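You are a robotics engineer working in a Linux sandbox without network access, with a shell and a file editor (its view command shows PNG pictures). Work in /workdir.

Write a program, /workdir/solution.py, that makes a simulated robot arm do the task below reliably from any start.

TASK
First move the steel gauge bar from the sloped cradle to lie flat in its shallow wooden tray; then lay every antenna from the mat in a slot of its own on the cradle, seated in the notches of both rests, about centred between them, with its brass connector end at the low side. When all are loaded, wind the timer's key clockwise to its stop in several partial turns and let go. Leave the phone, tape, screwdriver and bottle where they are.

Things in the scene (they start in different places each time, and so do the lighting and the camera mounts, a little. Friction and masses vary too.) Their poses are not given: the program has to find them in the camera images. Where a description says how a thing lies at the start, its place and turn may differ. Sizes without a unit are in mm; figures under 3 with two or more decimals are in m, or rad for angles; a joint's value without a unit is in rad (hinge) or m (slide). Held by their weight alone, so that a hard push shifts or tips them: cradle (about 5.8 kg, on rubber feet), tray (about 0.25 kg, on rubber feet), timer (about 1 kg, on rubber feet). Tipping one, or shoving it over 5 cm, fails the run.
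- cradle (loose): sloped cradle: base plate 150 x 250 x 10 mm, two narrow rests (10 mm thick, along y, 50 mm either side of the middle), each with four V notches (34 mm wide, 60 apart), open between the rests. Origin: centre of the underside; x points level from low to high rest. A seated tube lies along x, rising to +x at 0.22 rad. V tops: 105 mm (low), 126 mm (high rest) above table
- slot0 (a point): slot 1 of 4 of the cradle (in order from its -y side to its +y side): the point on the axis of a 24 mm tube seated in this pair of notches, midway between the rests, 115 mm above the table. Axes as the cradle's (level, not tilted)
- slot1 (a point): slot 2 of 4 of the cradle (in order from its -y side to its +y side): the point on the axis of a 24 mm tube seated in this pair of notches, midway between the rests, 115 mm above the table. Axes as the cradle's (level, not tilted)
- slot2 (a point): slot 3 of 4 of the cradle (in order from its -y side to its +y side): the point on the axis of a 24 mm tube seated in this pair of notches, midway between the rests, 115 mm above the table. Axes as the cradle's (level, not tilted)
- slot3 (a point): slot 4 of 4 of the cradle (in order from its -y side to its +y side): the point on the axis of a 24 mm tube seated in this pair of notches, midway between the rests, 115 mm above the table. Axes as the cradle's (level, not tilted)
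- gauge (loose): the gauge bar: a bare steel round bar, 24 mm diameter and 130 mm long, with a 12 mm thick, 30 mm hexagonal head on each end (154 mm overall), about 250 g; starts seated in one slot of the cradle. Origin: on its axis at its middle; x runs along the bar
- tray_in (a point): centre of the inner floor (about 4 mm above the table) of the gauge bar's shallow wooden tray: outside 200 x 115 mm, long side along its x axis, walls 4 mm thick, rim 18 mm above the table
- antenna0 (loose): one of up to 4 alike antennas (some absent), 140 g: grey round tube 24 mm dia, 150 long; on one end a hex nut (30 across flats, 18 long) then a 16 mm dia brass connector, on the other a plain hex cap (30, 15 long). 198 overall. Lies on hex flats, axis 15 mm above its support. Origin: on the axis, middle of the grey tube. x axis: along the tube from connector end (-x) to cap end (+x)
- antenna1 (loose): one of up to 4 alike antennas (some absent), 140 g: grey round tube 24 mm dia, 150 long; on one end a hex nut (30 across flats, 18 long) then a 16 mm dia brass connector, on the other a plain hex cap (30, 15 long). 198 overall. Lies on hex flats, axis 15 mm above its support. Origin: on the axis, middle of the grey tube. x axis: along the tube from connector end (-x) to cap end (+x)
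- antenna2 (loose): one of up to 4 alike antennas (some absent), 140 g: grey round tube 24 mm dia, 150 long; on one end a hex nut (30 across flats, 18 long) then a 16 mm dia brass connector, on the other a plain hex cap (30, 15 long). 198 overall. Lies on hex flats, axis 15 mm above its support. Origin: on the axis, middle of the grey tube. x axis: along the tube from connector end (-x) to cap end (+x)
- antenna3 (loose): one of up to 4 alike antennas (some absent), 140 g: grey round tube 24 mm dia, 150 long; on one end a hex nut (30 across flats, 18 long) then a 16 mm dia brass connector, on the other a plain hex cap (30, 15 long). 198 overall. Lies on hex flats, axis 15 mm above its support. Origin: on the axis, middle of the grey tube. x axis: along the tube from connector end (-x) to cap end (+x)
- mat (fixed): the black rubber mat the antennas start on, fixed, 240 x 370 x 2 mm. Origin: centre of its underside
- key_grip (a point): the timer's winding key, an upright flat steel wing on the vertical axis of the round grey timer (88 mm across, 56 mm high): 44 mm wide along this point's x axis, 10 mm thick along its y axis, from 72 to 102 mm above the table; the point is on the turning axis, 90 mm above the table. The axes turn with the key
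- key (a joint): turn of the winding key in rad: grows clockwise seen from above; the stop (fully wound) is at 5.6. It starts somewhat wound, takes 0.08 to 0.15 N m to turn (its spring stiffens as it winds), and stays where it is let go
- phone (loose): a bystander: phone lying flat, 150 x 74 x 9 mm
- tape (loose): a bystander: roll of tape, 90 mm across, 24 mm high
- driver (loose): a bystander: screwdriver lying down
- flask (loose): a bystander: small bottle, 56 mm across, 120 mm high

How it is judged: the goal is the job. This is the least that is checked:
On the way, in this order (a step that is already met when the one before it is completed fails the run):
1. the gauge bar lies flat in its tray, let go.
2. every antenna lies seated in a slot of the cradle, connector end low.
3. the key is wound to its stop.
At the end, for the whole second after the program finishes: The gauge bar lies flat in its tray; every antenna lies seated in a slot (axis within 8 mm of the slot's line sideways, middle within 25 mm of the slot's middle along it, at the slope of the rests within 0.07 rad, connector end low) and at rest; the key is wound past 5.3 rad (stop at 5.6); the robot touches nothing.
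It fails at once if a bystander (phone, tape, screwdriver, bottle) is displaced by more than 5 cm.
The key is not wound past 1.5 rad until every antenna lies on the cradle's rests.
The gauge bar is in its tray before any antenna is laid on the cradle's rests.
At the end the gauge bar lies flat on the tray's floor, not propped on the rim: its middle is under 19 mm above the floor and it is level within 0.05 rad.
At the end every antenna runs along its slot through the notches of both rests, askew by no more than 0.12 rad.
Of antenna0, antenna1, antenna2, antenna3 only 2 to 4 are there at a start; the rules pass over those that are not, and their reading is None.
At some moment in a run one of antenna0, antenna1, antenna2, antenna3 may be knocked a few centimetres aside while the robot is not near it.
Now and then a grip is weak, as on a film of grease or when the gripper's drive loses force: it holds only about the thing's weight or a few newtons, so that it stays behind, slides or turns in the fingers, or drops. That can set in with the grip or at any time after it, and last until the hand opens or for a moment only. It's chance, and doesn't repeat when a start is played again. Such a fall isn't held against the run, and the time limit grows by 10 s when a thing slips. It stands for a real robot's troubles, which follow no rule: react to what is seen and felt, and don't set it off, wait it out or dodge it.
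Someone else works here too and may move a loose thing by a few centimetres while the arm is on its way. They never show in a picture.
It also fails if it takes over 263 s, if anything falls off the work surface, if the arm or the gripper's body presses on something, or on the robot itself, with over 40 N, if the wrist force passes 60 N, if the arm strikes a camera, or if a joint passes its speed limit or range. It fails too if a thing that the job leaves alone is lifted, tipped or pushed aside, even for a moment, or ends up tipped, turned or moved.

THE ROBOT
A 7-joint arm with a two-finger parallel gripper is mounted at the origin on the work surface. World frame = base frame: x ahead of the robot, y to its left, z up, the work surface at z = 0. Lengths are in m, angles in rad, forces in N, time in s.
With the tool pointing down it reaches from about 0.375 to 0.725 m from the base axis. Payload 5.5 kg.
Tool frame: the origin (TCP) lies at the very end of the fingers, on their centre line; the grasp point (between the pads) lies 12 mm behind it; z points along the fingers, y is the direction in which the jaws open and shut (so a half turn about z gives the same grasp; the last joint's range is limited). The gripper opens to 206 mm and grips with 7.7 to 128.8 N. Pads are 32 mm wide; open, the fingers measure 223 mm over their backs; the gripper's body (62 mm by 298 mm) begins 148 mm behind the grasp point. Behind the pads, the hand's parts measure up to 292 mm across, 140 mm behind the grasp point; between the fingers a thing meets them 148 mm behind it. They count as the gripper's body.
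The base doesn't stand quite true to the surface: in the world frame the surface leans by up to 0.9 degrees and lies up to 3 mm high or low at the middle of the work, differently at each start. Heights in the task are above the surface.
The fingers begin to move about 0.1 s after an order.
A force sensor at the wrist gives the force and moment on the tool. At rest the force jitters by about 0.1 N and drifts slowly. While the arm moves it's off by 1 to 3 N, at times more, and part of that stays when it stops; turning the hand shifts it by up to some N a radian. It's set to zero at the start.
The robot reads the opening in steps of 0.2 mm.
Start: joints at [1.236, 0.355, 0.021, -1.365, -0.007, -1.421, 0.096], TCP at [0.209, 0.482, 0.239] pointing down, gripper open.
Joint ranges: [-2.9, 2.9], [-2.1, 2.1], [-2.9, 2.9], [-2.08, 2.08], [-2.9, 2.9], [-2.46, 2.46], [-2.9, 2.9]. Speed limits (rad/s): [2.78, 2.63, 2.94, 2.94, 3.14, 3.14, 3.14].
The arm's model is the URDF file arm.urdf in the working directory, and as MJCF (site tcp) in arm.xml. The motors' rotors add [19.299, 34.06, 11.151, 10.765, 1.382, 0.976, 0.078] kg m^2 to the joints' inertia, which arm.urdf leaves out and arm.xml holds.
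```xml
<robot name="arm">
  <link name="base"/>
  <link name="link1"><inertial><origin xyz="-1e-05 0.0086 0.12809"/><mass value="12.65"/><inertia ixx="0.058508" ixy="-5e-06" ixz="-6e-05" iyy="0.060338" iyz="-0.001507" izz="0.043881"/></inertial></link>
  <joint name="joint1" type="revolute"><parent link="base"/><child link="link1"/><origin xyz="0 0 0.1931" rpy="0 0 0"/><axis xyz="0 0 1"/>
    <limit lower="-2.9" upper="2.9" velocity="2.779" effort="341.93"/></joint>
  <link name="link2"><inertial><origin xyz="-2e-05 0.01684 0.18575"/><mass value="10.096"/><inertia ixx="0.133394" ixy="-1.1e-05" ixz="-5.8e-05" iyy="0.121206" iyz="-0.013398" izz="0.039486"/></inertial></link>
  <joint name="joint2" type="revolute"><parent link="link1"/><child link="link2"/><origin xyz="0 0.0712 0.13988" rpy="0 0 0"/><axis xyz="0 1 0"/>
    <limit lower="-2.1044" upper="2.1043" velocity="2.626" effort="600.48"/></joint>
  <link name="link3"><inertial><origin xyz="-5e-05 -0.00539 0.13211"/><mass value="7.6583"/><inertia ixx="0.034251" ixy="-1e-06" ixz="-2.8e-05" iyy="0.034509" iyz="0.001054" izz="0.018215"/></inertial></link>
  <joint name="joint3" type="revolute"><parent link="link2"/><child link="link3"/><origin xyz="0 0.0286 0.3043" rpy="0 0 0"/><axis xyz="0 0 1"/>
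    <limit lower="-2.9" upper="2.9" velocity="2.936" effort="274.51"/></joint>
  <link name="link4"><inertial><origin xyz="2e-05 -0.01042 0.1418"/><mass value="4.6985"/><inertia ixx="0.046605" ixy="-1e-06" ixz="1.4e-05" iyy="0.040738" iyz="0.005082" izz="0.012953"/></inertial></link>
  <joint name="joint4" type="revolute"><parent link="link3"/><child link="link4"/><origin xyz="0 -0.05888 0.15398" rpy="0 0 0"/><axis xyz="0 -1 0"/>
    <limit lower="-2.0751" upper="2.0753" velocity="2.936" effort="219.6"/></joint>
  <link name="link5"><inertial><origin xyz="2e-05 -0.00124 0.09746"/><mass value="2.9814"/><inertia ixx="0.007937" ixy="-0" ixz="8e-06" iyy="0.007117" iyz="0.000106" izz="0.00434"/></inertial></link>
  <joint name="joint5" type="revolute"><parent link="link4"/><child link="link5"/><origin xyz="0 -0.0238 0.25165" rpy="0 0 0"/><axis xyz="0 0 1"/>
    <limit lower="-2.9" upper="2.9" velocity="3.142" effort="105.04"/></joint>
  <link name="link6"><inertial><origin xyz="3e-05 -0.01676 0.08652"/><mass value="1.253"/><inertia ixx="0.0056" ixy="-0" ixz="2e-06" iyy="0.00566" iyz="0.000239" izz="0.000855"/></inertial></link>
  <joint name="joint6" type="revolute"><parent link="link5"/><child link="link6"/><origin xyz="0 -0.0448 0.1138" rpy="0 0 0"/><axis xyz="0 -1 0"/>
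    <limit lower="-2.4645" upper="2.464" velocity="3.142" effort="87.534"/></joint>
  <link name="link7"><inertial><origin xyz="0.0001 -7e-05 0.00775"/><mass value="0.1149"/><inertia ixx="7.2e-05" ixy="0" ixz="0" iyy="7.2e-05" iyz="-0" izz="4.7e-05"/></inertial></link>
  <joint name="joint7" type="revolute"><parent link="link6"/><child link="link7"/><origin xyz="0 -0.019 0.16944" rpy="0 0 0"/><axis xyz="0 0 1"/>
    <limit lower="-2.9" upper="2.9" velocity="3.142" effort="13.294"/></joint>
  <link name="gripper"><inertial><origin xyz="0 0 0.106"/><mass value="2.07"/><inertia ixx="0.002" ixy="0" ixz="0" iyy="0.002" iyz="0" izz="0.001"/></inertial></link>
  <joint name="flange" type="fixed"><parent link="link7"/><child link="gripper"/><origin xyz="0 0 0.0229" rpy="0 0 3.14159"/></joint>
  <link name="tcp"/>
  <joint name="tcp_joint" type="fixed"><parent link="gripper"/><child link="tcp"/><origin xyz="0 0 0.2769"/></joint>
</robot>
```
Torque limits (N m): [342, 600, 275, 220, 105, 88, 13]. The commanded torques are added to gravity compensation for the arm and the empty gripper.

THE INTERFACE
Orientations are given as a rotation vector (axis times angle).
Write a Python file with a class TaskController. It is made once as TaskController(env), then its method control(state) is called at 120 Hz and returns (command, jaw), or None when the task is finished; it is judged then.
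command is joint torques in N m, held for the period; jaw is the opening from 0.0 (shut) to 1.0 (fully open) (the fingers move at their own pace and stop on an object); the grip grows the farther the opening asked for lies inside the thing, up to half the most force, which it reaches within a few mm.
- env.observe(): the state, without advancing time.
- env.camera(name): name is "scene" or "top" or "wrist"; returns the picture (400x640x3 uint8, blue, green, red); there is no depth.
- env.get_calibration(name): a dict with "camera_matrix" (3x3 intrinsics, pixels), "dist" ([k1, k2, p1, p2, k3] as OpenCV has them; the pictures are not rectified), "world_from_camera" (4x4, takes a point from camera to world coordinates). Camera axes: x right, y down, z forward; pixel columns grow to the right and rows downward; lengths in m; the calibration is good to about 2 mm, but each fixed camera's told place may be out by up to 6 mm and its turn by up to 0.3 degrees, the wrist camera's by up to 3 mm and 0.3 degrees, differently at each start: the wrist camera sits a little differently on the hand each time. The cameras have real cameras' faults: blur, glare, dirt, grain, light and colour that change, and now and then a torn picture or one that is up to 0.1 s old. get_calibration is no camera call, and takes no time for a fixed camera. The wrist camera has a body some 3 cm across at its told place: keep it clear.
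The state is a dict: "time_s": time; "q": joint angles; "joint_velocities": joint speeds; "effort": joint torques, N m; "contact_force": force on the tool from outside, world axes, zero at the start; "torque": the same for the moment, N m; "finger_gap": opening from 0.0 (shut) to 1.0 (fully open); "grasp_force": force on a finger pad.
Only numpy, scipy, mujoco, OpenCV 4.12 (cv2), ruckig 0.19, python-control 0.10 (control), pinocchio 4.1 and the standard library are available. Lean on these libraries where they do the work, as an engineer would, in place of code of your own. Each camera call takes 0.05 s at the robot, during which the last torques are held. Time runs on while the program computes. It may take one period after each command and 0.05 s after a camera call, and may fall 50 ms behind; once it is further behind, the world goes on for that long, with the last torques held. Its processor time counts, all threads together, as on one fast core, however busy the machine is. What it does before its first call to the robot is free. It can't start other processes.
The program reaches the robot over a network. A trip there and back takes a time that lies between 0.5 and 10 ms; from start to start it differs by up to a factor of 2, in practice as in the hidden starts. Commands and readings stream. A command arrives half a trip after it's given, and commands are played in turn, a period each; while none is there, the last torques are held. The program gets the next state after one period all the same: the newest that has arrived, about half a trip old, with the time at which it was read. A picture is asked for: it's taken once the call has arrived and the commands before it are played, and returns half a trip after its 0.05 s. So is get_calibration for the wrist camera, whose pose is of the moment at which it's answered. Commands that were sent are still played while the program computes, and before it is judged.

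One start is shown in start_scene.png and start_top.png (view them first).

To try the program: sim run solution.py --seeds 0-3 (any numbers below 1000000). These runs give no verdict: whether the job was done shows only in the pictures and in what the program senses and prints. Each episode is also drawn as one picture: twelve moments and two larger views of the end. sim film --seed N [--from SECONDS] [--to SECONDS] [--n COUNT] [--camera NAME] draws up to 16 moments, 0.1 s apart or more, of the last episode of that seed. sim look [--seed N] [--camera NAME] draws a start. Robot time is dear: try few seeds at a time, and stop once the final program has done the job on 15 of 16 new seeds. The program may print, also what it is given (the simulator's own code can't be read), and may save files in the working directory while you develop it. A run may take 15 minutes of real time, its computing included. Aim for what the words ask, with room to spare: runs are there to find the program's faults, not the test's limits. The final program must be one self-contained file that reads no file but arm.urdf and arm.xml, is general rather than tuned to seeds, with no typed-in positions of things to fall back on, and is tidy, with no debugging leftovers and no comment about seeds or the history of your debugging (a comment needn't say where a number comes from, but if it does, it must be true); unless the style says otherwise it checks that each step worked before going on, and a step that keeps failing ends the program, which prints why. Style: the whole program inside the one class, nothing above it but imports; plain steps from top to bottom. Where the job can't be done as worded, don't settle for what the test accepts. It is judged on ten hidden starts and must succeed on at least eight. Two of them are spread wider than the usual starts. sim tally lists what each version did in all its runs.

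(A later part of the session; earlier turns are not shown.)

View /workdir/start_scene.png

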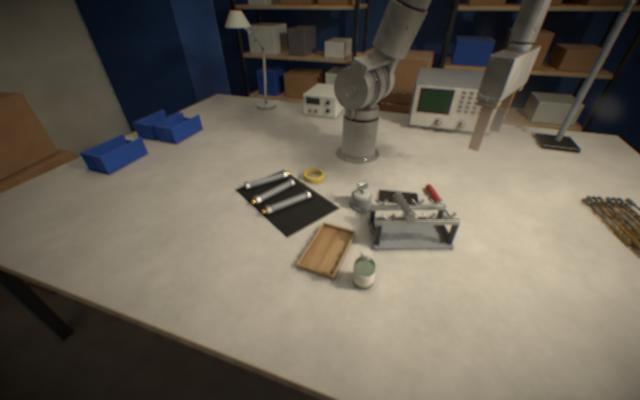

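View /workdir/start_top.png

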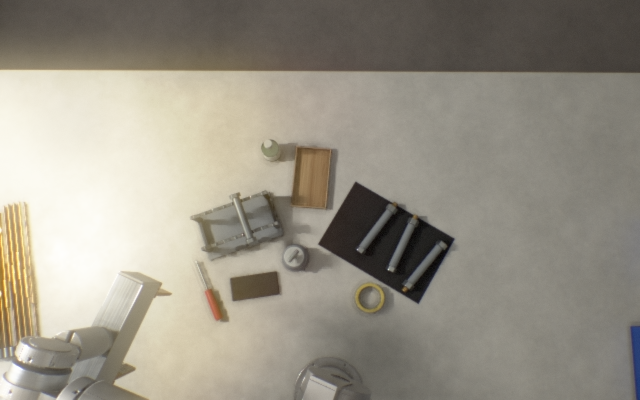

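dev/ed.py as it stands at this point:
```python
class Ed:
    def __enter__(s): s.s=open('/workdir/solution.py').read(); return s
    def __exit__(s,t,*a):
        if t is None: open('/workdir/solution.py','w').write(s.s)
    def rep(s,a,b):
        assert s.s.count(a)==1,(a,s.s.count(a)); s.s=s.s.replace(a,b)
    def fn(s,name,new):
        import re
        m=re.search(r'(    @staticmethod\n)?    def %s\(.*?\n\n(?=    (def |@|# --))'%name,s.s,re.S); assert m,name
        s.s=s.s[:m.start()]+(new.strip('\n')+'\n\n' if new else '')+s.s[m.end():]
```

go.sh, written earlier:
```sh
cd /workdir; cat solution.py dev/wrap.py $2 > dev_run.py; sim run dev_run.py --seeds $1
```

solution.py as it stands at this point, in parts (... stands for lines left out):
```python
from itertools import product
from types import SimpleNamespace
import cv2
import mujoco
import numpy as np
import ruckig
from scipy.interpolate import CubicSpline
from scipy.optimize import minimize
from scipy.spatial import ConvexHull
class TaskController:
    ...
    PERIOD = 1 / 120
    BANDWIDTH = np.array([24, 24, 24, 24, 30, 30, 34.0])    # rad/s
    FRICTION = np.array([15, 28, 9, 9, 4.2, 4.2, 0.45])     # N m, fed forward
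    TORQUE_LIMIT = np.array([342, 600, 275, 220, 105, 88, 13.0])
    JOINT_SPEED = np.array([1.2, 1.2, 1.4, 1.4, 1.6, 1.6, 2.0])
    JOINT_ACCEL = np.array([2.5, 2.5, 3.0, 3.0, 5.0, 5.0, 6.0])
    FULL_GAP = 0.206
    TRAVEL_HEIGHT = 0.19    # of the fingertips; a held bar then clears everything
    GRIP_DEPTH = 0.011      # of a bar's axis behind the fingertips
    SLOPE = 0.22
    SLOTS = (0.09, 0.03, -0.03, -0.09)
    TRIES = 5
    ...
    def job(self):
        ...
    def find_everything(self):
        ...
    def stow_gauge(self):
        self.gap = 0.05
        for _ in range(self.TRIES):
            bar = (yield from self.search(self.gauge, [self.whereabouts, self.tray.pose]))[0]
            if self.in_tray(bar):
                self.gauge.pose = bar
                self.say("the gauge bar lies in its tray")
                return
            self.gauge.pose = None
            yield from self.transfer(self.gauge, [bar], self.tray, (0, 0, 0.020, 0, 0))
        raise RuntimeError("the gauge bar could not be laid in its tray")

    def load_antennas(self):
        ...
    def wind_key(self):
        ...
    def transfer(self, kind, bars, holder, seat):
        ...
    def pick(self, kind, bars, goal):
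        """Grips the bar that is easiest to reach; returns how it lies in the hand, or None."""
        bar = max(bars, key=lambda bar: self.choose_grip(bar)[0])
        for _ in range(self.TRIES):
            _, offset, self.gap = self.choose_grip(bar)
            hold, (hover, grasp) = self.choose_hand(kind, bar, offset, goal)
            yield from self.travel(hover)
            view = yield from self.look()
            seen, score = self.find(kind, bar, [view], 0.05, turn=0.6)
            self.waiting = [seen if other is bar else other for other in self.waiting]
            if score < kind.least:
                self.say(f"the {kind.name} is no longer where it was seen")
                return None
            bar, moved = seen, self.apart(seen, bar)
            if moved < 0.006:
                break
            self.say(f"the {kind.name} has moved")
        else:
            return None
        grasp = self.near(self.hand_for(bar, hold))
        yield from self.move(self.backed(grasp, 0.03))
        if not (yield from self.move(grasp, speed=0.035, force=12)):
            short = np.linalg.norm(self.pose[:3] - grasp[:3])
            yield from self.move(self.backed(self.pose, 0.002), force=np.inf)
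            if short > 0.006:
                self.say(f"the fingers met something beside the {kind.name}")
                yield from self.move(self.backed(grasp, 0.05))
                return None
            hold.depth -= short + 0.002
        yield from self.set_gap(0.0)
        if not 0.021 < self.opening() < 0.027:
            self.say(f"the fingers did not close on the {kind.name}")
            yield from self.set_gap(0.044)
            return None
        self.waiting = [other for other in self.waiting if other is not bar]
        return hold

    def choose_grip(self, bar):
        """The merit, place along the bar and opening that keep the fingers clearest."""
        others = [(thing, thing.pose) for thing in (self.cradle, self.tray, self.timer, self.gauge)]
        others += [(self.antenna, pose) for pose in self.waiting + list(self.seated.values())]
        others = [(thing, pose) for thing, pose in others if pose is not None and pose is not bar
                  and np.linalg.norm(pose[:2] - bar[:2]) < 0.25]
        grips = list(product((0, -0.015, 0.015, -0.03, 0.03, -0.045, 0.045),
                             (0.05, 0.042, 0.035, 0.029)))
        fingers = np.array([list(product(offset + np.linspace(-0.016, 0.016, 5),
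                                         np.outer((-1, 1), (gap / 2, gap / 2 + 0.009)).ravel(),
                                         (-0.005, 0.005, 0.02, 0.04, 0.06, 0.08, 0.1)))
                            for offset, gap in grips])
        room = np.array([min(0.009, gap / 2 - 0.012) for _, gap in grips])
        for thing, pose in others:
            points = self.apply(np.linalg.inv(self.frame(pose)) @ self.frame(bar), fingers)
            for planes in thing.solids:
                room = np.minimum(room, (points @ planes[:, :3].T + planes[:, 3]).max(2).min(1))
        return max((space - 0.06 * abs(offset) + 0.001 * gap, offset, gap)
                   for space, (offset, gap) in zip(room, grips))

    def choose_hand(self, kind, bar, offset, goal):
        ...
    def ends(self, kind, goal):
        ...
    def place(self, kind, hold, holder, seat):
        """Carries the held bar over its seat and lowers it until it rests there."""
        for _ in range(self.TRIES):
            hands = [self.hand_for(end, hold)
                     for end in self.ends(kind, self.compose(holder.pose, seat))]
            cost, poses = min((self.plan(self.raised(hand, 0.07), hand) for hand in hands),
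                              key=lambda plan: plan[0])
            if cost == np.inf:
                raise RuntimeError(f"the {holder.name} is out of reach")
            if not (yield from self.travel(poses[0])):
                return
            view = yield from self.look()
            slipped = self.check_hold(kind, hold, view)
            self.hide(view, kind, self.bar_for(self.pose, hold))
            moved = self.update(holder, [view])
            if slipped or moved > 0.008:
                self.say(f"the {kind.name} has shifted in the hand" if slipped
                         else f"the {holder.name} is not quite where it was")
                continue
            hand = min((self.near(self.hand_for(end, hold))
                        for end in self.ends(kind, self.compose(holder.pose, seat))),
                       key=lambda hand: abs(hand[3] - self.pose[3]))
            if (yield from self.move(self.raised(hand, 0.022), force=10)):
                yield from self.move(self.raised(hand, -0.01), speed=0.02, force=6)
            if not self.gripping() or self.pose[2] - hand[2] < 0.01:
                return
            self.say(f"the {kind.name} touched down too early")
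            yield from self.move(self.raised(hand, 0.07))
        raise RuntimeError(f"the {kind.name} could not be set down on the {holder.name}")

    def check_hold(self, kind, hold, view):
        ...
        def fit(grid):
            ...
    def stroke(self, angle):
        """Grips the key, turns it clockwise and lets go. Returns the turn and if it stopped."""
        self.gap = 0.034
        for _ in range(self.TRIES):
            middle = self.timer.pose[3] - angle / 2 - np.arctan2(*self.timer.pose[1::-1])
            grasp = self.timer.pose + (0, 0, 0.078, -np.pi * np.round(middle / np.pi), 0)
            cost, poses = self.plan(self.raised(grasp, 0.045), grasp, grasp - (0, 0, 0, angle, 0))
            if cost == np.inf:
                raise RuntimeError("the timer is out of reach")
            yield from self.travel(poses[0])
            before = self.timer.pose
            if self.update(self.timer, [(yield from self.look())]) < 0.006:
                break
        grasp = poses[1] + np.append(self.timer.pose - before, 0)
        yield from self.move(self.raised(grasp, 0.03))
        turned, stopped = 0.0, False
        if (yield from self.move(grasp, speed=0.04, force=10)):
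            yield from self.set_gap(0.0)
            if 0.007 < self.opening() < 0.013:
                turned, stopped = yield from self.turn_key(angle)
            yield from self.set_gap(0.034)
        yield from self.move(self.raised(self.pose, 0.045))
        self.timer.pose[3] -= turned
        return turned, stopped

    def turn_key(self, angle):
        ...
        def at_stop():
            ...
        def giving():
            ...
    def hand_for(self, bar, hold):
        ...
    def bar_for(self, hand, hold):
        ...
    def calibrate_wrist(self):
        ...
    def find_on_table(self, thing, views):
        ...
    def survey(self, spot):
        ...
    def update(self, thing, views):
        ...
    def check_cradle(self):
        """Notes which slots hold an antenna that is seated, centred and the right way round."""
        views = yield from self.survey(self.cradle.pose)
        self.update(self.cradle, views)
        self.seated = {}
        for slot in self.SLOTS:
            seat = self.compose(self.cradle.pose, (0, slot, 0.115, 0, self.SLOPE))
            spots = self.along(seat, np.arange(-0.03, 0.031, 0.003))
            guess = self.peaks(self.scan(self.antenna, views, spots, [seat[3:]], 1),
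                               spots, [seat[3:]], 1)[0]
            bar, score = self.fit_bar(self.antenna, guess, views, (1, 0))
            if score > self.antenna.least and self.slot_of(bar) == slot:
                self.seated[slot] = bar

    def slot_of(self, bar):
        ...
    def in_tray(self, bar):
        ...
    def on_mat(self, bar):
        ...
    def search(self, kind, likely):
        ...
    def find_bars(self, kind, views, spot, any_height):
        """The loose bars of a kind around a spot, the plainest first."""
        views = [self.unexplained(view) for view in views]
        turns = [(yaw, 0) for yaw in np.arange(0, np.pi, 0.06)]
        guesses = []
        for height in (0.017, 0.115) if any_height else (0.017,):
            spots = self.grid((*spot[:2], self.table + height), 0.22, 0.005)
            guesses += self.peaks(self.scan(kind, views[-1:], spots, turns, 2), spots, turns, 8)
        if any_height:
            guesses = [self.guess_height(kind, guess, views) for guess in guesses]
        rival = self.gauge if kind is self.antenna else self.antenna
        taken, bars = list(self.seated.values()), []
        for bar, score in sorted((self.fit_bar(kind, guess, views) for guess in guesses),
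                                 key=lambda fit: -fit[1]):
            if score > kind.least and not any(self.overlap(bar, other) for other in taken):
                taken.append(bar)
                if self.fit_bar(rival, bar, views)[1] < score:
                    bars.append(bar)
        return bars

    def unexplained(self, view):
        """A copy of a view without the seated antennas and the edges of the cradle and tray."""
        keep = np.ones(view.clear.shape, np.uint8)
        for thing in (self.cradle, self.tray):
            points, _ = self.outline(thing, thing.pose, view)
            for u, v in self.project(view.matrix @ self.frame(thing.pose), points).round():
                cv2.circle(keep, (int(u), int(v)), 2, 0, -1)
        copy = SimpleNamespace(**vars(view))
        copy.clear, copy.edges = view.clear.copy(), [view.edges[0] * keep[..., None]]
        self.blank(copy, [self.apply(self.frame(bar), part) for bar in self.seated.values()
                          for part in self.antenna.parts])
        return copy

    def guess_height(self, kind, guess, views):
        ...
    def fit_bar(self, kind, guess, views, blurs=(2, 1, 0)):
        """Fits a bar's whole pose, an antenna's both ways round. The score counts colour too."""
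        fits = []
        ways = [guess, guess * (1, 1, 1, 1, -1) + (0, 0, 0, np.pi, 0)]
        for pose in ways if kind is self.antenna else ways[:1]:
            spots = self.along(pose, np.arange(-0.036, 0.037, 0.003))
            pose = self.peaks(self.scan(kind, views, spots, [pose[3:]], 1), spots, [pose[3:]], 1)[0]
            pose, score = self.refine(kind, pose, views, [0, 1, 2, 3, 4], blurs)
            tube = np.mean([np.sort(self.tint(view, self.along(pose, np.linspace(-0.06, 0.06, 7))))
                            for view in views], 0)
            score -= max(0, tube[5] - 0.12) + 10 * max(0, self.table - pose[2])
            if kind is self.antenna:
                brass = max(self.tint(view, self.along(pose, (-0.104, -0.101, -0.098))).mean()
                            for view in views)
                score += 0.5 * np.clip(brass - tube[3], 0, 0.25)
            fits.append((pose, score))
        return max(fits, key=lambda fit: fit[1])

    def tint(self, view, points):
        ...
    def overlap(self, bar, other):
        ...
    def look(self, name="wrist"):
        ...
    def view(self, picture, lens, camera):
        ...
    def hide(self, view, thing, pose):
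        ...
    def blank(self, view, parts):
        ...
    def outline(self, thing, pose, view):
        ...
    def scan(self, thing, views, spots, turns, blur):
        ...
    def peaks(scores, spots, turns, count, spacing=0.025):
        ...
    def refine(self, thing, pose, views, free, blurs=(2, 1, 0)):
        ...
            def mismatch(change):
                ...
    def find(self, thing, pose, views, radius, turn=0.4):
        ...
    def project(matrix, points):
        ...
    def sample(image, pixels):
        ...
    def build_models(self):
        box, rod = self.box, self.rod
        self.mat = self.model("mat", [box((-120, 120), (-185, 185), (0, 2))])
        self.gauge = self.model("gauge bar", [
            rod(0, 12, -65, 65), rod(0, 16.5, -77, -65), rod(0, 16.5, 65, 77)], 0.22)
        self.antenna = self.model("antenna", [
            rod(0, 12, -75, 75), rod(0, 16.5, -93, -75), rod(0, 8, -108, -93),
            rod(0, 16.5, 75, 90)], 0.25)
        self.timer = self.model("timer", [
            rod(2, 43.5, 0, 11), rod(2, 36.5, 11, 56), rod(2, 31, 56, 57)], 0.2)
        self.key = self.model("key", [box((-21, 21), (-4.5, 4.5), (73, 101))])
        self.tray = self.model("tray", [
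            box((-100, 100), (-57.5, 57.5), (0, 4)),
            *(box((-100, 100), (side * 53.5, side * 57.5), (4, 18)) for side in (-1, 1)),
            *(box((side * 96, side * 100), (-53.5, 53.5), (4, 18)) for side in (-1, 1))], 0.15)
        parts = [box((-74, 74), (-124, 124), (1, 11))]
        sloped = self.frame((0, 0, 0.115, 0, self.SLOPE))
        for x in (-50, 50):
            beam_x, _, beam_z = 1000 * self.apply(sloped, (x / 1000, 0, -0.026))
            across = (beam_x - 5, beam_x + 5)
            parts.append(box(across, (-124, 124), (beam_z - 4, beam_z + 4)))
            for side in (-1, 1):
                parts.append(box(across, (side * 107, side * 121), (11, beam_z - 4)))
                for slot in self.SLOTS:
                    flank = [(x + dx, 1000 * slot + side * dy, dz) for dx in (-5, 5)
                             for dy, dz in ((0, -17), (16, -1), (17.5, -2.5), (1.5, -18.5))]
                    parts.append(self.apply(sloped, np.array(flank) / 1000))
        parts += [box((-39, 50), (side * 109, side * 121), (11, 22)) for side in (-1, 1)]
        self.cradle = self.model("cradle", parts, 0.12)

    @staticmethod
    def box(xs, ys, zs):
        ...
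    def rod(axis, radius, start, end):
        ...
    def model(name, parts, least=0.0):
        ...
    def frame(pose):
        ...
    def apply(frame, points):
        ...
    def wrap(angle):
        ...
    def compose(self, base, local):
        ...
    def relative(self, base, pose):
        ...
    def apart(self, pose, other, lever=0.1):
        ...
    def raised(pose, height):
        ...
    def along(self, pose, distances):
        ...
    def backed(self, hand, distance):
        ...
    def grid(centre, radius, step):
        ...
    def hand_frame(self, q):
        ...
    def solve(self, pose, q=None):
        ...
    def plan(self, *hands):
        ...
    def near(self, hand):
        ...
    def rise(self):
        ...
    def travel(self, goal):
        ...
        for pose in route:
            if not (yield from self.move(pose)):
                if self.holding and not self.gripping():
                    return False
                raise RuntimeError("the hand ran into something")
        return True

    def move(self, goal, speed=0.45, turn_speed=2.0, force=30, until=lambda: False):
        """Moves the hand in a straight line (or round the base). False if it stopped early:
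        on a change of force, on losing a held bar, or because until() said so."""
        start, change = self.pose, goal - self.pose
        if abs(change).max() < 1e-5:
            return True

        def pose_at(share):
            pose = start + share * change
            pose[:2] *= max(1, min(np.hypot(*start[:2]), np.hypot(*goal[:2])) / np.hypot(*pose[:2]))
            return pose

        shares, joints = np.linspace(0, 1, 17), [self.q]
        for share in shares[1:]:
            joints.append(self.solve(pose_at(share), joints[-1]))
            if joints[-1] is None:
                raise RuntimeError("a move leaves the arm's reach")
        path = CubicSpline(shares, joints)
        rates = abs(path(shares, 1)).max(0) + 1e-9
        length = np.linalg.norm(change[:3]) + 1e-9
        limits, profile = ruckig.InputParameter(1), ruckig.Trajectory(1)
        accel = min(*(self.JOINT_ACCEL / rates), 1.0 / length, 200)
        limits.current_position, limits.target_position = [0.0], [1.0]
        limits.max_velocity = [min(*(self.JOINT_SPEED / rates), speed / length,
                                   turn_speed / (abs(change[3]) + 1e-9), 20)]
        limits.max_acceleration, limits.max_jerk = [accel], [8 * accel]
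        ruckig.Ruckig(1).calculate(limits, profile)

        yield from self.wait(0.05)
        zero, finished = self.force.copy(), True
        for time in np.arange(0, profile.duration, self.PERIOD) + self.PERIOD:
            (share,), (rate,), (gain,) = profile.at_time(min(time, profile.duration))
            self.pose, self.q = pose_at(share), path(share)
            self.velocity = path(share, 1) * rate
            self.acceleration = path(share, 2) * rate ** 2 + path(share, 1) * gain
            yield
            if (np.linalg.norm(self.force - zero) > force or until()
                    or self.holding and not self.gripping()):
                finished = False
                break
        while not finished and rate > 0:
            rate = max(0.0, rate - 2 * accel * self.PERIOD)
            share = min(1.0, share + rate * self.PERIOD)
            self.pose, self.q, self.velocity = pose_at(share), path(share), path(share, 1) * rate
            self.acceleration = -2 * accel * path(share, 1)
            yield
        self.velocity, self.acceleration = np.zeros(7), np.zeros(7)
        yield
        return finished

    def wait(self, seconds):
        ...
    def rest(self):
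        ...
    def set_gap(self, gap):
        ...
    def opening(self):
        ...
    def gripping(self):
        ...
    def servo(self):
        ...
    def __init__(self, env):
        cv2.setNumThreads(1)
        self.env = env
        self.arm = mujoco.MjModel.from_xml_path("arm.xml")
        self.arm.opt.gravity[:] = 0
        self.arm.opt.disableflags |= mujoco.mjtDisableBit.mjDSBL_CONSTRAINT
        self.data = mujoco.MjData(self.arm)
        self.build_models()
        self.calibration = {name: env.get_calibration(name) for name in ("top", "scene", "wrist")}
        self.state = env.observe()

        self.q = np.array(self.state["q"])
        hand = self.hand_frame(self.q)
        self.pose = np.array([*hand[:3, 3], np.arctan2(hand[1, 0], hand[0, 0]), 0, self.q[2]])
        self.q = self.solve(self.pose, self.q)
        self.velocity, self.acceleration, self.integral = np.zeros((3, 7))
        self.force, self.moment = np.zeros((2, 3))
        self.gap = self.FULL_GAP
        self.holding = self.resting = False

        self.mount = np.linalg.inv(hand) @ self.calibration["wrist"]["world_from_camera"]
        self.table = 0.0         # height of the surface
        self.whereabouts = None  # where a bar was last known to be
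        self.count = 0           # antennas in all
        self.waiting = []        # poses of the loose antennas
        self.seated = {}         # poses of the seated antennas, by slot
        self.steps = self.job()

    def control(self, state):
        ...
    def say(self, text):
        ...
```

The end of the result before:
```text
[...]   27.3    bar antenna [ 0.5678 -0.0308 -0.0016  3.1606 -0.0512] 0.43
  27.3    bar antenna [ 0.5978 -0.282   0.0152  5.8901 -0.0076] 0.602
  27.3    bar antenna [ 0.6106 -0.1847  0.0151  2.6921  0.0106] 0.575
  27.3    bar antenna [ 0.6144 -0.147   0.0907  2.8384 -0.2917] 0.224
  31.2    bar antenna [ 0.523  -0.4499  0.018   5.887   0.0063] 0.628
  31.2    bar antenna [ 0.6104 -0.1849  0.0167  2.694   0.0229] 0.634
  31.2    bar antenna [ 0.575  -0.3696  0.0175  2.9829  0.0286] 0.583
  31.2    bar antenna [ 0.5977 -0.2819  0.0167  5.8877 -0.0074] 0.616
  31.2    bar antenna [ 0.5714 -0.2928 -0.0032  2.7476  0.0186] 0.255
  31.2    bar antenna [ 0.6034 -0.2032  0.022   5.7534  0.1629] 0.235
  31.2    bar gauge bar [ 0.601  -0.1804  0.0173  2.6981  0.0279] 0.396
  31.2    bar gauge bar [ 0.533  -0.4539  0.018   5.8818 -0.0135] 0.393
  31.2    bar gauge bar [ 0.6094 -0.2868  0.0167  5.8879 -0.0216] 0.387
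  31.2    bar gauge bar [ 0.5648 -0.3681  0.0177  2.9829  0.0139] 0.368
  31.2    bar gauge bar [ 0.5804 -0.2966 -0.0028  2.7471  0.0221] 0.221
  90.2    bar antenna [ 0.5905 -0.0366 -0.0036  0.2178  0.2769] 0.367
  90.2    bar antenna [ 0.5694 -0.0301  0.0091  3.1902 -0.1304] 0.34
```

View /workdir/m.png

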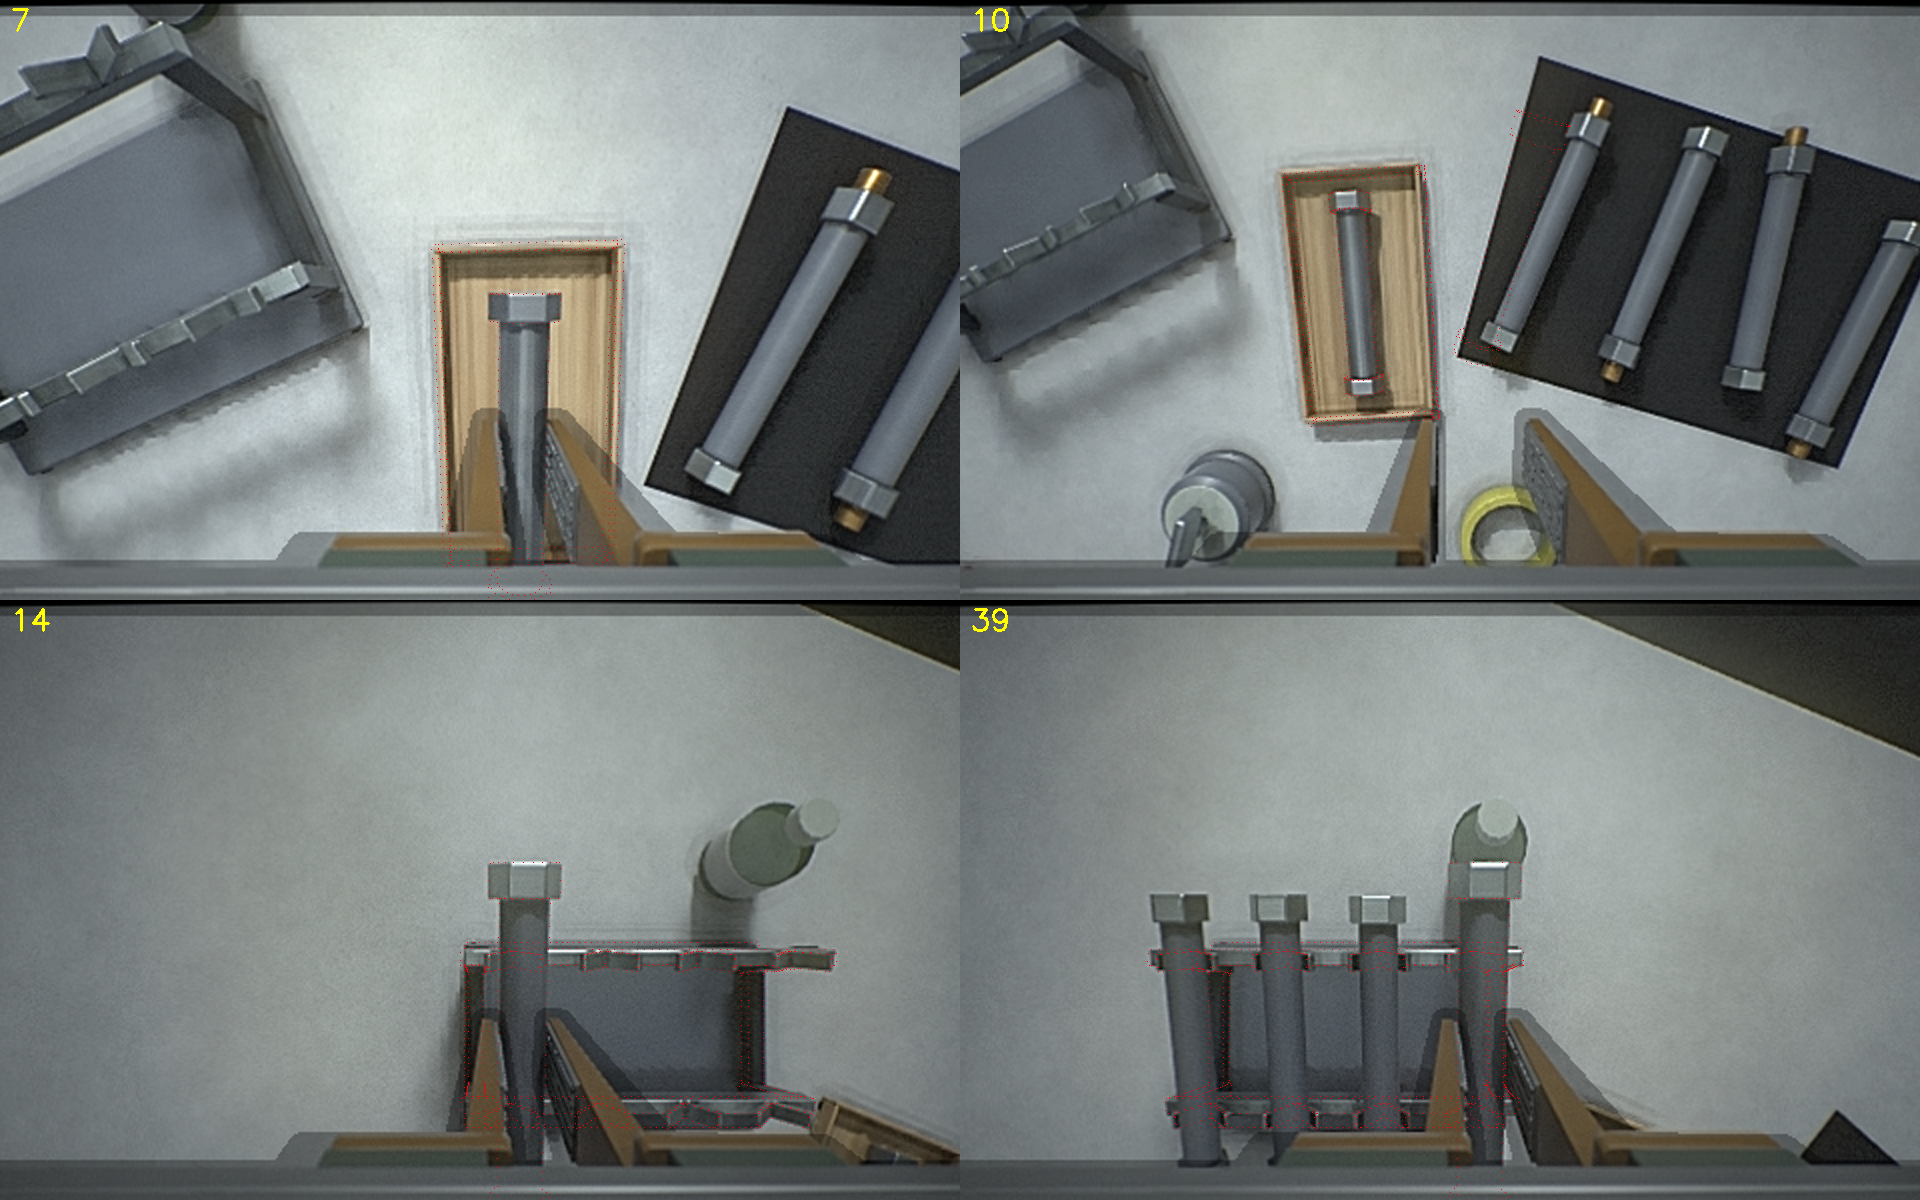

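```bash
cd /workdir/dev; python - <<'E'
from ed import Ed
with Ed() as e:
    e.rep('''        self.tray = self.model("tray", [
            box((-100, 100), (-57.5, 57.5), (0, 4)),
            *(box((-100, 100), (side * 53.5, side * 57.5), (4, 18)) for side in (-1, 1)),
            *(box((side * 96, side * 100), (-53.5, 53.5), (4, 18)) for side in (-1, 1))], 0.15)
''','''        self.tray = self.model("tray", [box((-100, 100), (-57.5, 57.5), (0, 18))], 0.15)
        self.walls = self.model("tray walls", [
            *(box((-100, 100), (side * 53.5, side * 57.5), (0, 18)) for side in (-1, 1)),
            *(box((side * 96, side * 100), (-53.5, 53.5), (0, 18)) for side in (-1, 1))])
''')
    e.rep('''        self.cradle = self.model("cradle", parts, 0.12)
''','''        self.cradle = self.model("cradle", parts, 0.12)
        self.bare_cradle = parts
''')
    e.rep('''        others = [(thing, thing.pose) for thing in (self.cradle, self.tray, self.timer, self.gauge)]
        others += [(self.antenna, pose) for pose in self.waiting + list(self.seated.values())]
''','''        others = [(thing, thing.pose) for thing in (self.cradle, self.timer, self.gauge)]
        others += [(self.walls, self.tray.pose)] + [(self.antenna, pose) for pose in self.waiting]
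''')
    e.rep('''                self.seated[slot] = bar
''','''                self.seated[slot] = self.relative(self.cradle.pose, bar)
        load = [self.apply(self.frame(bar), part) for bar in self.seated.values()
                for part in self.antenna.parts]
        pose, self.cradle = self.cradle.pose, self.model("cradle", self.bare_cradle + load, 0.12)
        self.cradle.pose = pose
''')
    e.rep("# poses of the seated antennas, by slot","# poses of the seated antennas on the cradle, by slot")
    e.rep('''        taken, bars = list(self.seated.values()), []
''','''        taken, bars = [pose for _, pose in settled], []
''')
    e.rep('''        views = [self.unexplained(view) for view in views]
''','''        settled = [(self.antenna, self.compose(self.cradle.pose, bar)) for bar in self.seated.values()]
        if self.gauge.pose is not None:
            settled.append((self.gauge, self.gauge.pose))
        views = [self.unexplained(view, settled) for view in views]
''')
    e.rep('''    def unexplained(self, view):
        """A copy of a view without the seated antennas and the edges of the cradle and tray."""''','''    def unexplained(self, view, settled):
        """A copy of a view without the settled bars and the edges of the cradle and tray."""''')
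    e.rep('''        self.blank(copy, [self.apply(self.frame(bar), part) for bar in self.seated.values()
                          for part in self.antenna.parts])
''','''        self.blank(copy, [self.apply(self.frame(pose), part) for kind, pose in settled
                          for part in kind.parts])
''')
    e.rep('''        self.gap = 0.05
        for _''','''        self.gap, self.gauge.pose = 0.05, None
        for _''')
    e.rep('''                return
            self.gauge.pose = None
''','''                return
''')
    e.rep("10 * max(0, self.table - pose[2])","10 * max(0, sunk)")
    e.rep('''            score -= max(0, tube''','''            sunk = self.table + 0.005 - pose[2] + 0.075 * abs(np.sin(pose[4]))
            score -= max(0, tube''')
    e.rep("rod(0, 16.5, 75, 90)], 0.25)","rod(0, 16.5, 75, 90)], 0.3)")
    e.rep('''        yield from self.move(self.backed(grasp, 0.03))
        if not (yield from self.move(grasp, speed=0.035, force=12)):
''','''        if not (yield from self.feel(grasp, self.backed, 12)):
''')
    e.rep('''            if (yield from self.move(self.raised(hand, 0.022), force=10)):
                yield from self.move(self.raised(hand, -0.01), speed=0.02, force=6)
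''','''            if (yield from self.feel(hand, self.raised, 6)):
                yield from self.move(self.raised(hand, -0.012), speed=0.01, force=6)
''')
    e.rep('''        yield from self.move(self.raised(grasp, 0.03))
        turned, stopped = 0.0, False
        if (yield from self.move(grasp, speed=0.04, force=10)):
''','''        turned, stopped = 0.0, False
        if (yield from self.feel(grasp, self.raised, 10)):
''')
    e.rep('''    def move(self, goal''','''    def feel(self, goal, short_of, force):
        """Comes up to a pose ever more slowly. False if the hand touches something first."""
        for distance, speed in ((0.032, 0.15), (0.008, 0.028), (0.0, 0.012)):
            if not (yield from self.move(short_of(goal, distance), speed,
                                         force=force if speed < 0.1 else 15)):
                return False
        return True

    def move(self, goal''')
E
cd ..; sed -i 's/s.dbg(.seated.,s.relative(s.cradle.pose,b))/s.dbg("seated",b)/' dev/wrap.py;  time sh dev/go.sh 2-3; grep -v "   bar" data/run_7da1e480.txt | tail -42
```

```text
seed 2: ran (57.31 s, 6.64 s of it while the program computed)
  peaks (forces smoothed over 0.04 s; joint_speed as a share of its limit): {'wrist_N': 21.76, 'joint_speed': 0.64}; upsets: ['tray was moved 19 mm at 20.0 s', 'antenna3 knocked at 51.5 s']
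  printed:
    tag 7da1e480
      21.8 s  the tray is not quite where it was
      46.3 s  the gauge bar touched down too early
      48.6 s  the gauge bar touched down too early
      50.9 s  the gauge bar touched down too early
      53.1 s  the gauge bar touched down too early
      55.4 s  the gauge bar touched down too early
      56.0 s  stopped: the gauge bar could not be set down on the tray
seed 3: ran (80.45 s, 8.93 s of it while the program computed)
  peaks (forces smoothed over 0.04 s; joint_speed as a share of its limit): {'wrist_N': 15.12, 'joint_speed': 0.64}; upsets: ['tray was moved 25 mm at 4.8 s', 'antenna3 knocked at 32.2 s']
  printed:
    tag 07f47f71
      20.9 s  the tray is not quite where it was
      34.1 s  the gauge bar has moved
      37.1 s  the gauge bar has moved
      39.3 s  the fingers met something beside the gauge bar
      46.7 s  the gauge bar has moved
      52.3 s  the fingers did not close on the gauge bar
      60.0 s  the gauge bar has moved
      62.9 s  the gauge bar has moved
      63.8 s  the gauge bar has moved
      68.1 s  the fingers met something beside the gauge bar
      78.5 s  the fingers did not close on the gauge bar
      79.1 s  stopped: the gauge bar could not be laid in its tray
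seed 2 drawn, picture: /workdir/pics/film_41_2.png
seed 3 drawn, picture: /workdir/pics/film_41_3.png
2 run
   0.7 table cradle [0.5483 0.1582 0.     0.0399 0.    ] 0.0 [0, 1]
   0.7 table timer [ 0.4615 -0.0602  0.      0.0332  0.    ] 0.0 [0, 1]
   5.3 find cradle [0.541  0.1724 0.     0.0352 0.    ] 0.22 [2]
   5.3 find cradle [0.567  0.1735 0.     3.166  0.    ] 0.123 [2]
   8.1 find cradle [0.5386 0.1786 0.0001 0.0367 0.    ] 0.19 [3]
   8.1 find cradle [0.5418 0.1788 0.0001 3.1847 0.    ] 0.11 [3]
   8.1 mount [0.0825 0.0237 0.256 ]
  11.4 find cradle [0.5401 0.1742 0.     0.0355 0.    ] 0.181 [4, 5]
  11.4 bars gauge bar [0.541  0.1443 0.1147 0.0309 0.2172] 0.0 [4, 5]
  11.4 bars gauge bar [0.3691 0.1715 0.0262 1.7141 0.0755] 0.0 [4, 5]
  14.6 find gauge bar [0.5409 0.1444 0.1147 0.0295 0.2172] 0.399 [6]
  21.8 hold False {'way': 1, 'pitch': np.float64(0.0), 'along': np.float64(0.0), 'depth': np.float64(0.011)} gauge bar [ 0.7063 -0.1096  0.09   -0.0568  0.    ] 0.0 [7]
  21.8 find tray [ 0.7162 -0.1139  0.     -0.0694  0.    ] 0.455 [7]
  21.8 SAY the tray is not quite where it was
  22.7 hold False {'way': 1, 'pitch': np.float64(0.0), 'along': np.float64(0.0), 'depth': np.float64(0.011)} gauge bar [ 0.7162 -0.1139  0.09   -0.0694  0.    ] 0.0 [8]
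  22.7 find tray [ 0.7158 -0.114   0.     -0.0759  0.    ] 0.471 [8]
  25.8 move stopped [ 0.7158 -0.114   0.0058 -0.0759  0.      0.    ] goal [ 0.7158 -0.114  -0.003  -0.0759  0.    ] F [-2.4338  0.5502  9.3987] M [ 0.2948  0.6856 -0.0062]
  30.2 find tray [ 0.7162 -0.1162 -0.0209 -0.0602  0.    ] 0.562 [9, 10]
  34.6 find cradle [0.5402 0.1736 0.0002 0.0348 0.    ] 0.215 [11, 12]
  34.6 bars gauge bar [ 0.7156 -0.1106  0.0157  3.0711 -0.0053] 0.0 [11, 12]
  39.6 find gauge bar [ 0.7162 -0.1142  0.0157  3.0686 -0.0053] 0.396 [13]
  45.0 hold False {'way': -1, 'pitch': np.float64(-0.0), 'along': np.float64(0.0), 'depth': np.float64(0.011)} gauge bar [ 0.7162 -0.1162  0.0691  3.0814  0.    ] 0.0 [14]
  45.0 find tray [ 0.7206 -0.1192 -0.0209 -0.0564  0.    ] 0.573 [14]
  46.3 move stopped [ 0.7206 -0.1192  0.0076 -0.0564  0.      0.    ] goal [ 0.7206 -0.1192 -0.0039 -0.0564  0.    ] F [-5.4816  1.4919 29.0596] M [ 0.5602  1.3107 -0.0072]
  46.3 SAY the gauge bar touched down too early
  47.2 hold False {'way': -1, 'pitch': np.float64(-0.0), 'along': np.float64(0.0), 'depth': np.float64(0.011)} gauge bar [ 0.7206 -0.1192  0.0691  3.0852 -0.    ] 0.0 [15]
  47.2 find tray [ 0.7168 -0.1188 -0.0209 -0.0574  0.    ] 0.636 [15]
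  48.6 move stopped [ 0.7168 -0.1188  0.0076 -0.0574  0.      0.    ] goal [ 0.7168 -0.1188 -0.0039 -0.0574  0.    ] F [-5.0389  1.5799 29.9128] M [ 0.5813  1.2688 -0.008 ]
  48.6 SAY the gauge bar touched down too early
  49.5 hold False {'way': -1, 'pitch': np.float64(-0.0), 'along': np.float64(0.0), 'depth': np.float64(0.011)} gauge bar [ 0.7168 -0.1188  0.0691  3.0842 -0.    ] 0.0 [16]
  49.5 find tray [ 0.7174 -0.1186 -0.0209 -0.0602  0.    ] 0.573 [16]
  50.9 move stopped [ 0.7174 -0.1186  0.0076 -0.0602  0.      0.    ] goal [ 0.7174 -0.1186 -0.0039 -0.0602  0.    ] F [-5.3938  1.7658 30.7627] M [ 0.5935  1.3509 -0.0087]
  50.9 SAY the gauge bar touched down too early
  51.8 hold False {'way': -1, 'pitch': np.float64(-0.0), 'along': np.float64(0.0), 'depth': np.float64(0.011)} gauge bar [ 0.7174 -0.1186  0.0691  3.0814 -0.    ] 0.0 [17]
  51.8 find tray [ 0.7201 -0.1188 -0.0209 -0.0608  0.    ] 0.56 [17]
  53.1 move stopped [ 0.7201 -0.1188  0.0076 -0.0608  0.      0.    ] goal [ 0.7201 -0.1188 -0.0039 -0.0608  0.    ] F [-5.2667  0.8752 29.7155] M [ 0.3554  1.3397 -0.0151]
  53.1 SAY the gauge bar touched down too early
  54.0 hold False {'way': -1, 'pitch': np.float64(-0.0), 'along': np.float64(0.0), 'depth': np.float64(0.011)} gauge bar [ 0.7201 -0.1188  0.0691  3.0808 -0.    ] 0.0 [18]
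  54.0 find tray [ 0.7174 -0.1188 -0.0209 -0.0612  0.    ] 0.631 [18]
  55.4 move stopped [ 0.7174 -0.1188  0.0076 -0.0612  0.      0.    ] goal [ 0.7174 -0.1188 -0.0039 -0.0612  0.    ] F [-5.5346  1.6374 30.6833] M [ 0.6013  1.3282 -0.013 ]
  55.4 SAY the gauge bar touched down too early
  56.0 SAY stopped: the gauge bar could not be set down on the tray

real	1m28.117s
user	0m0.028s
sys	0m0.000s
```

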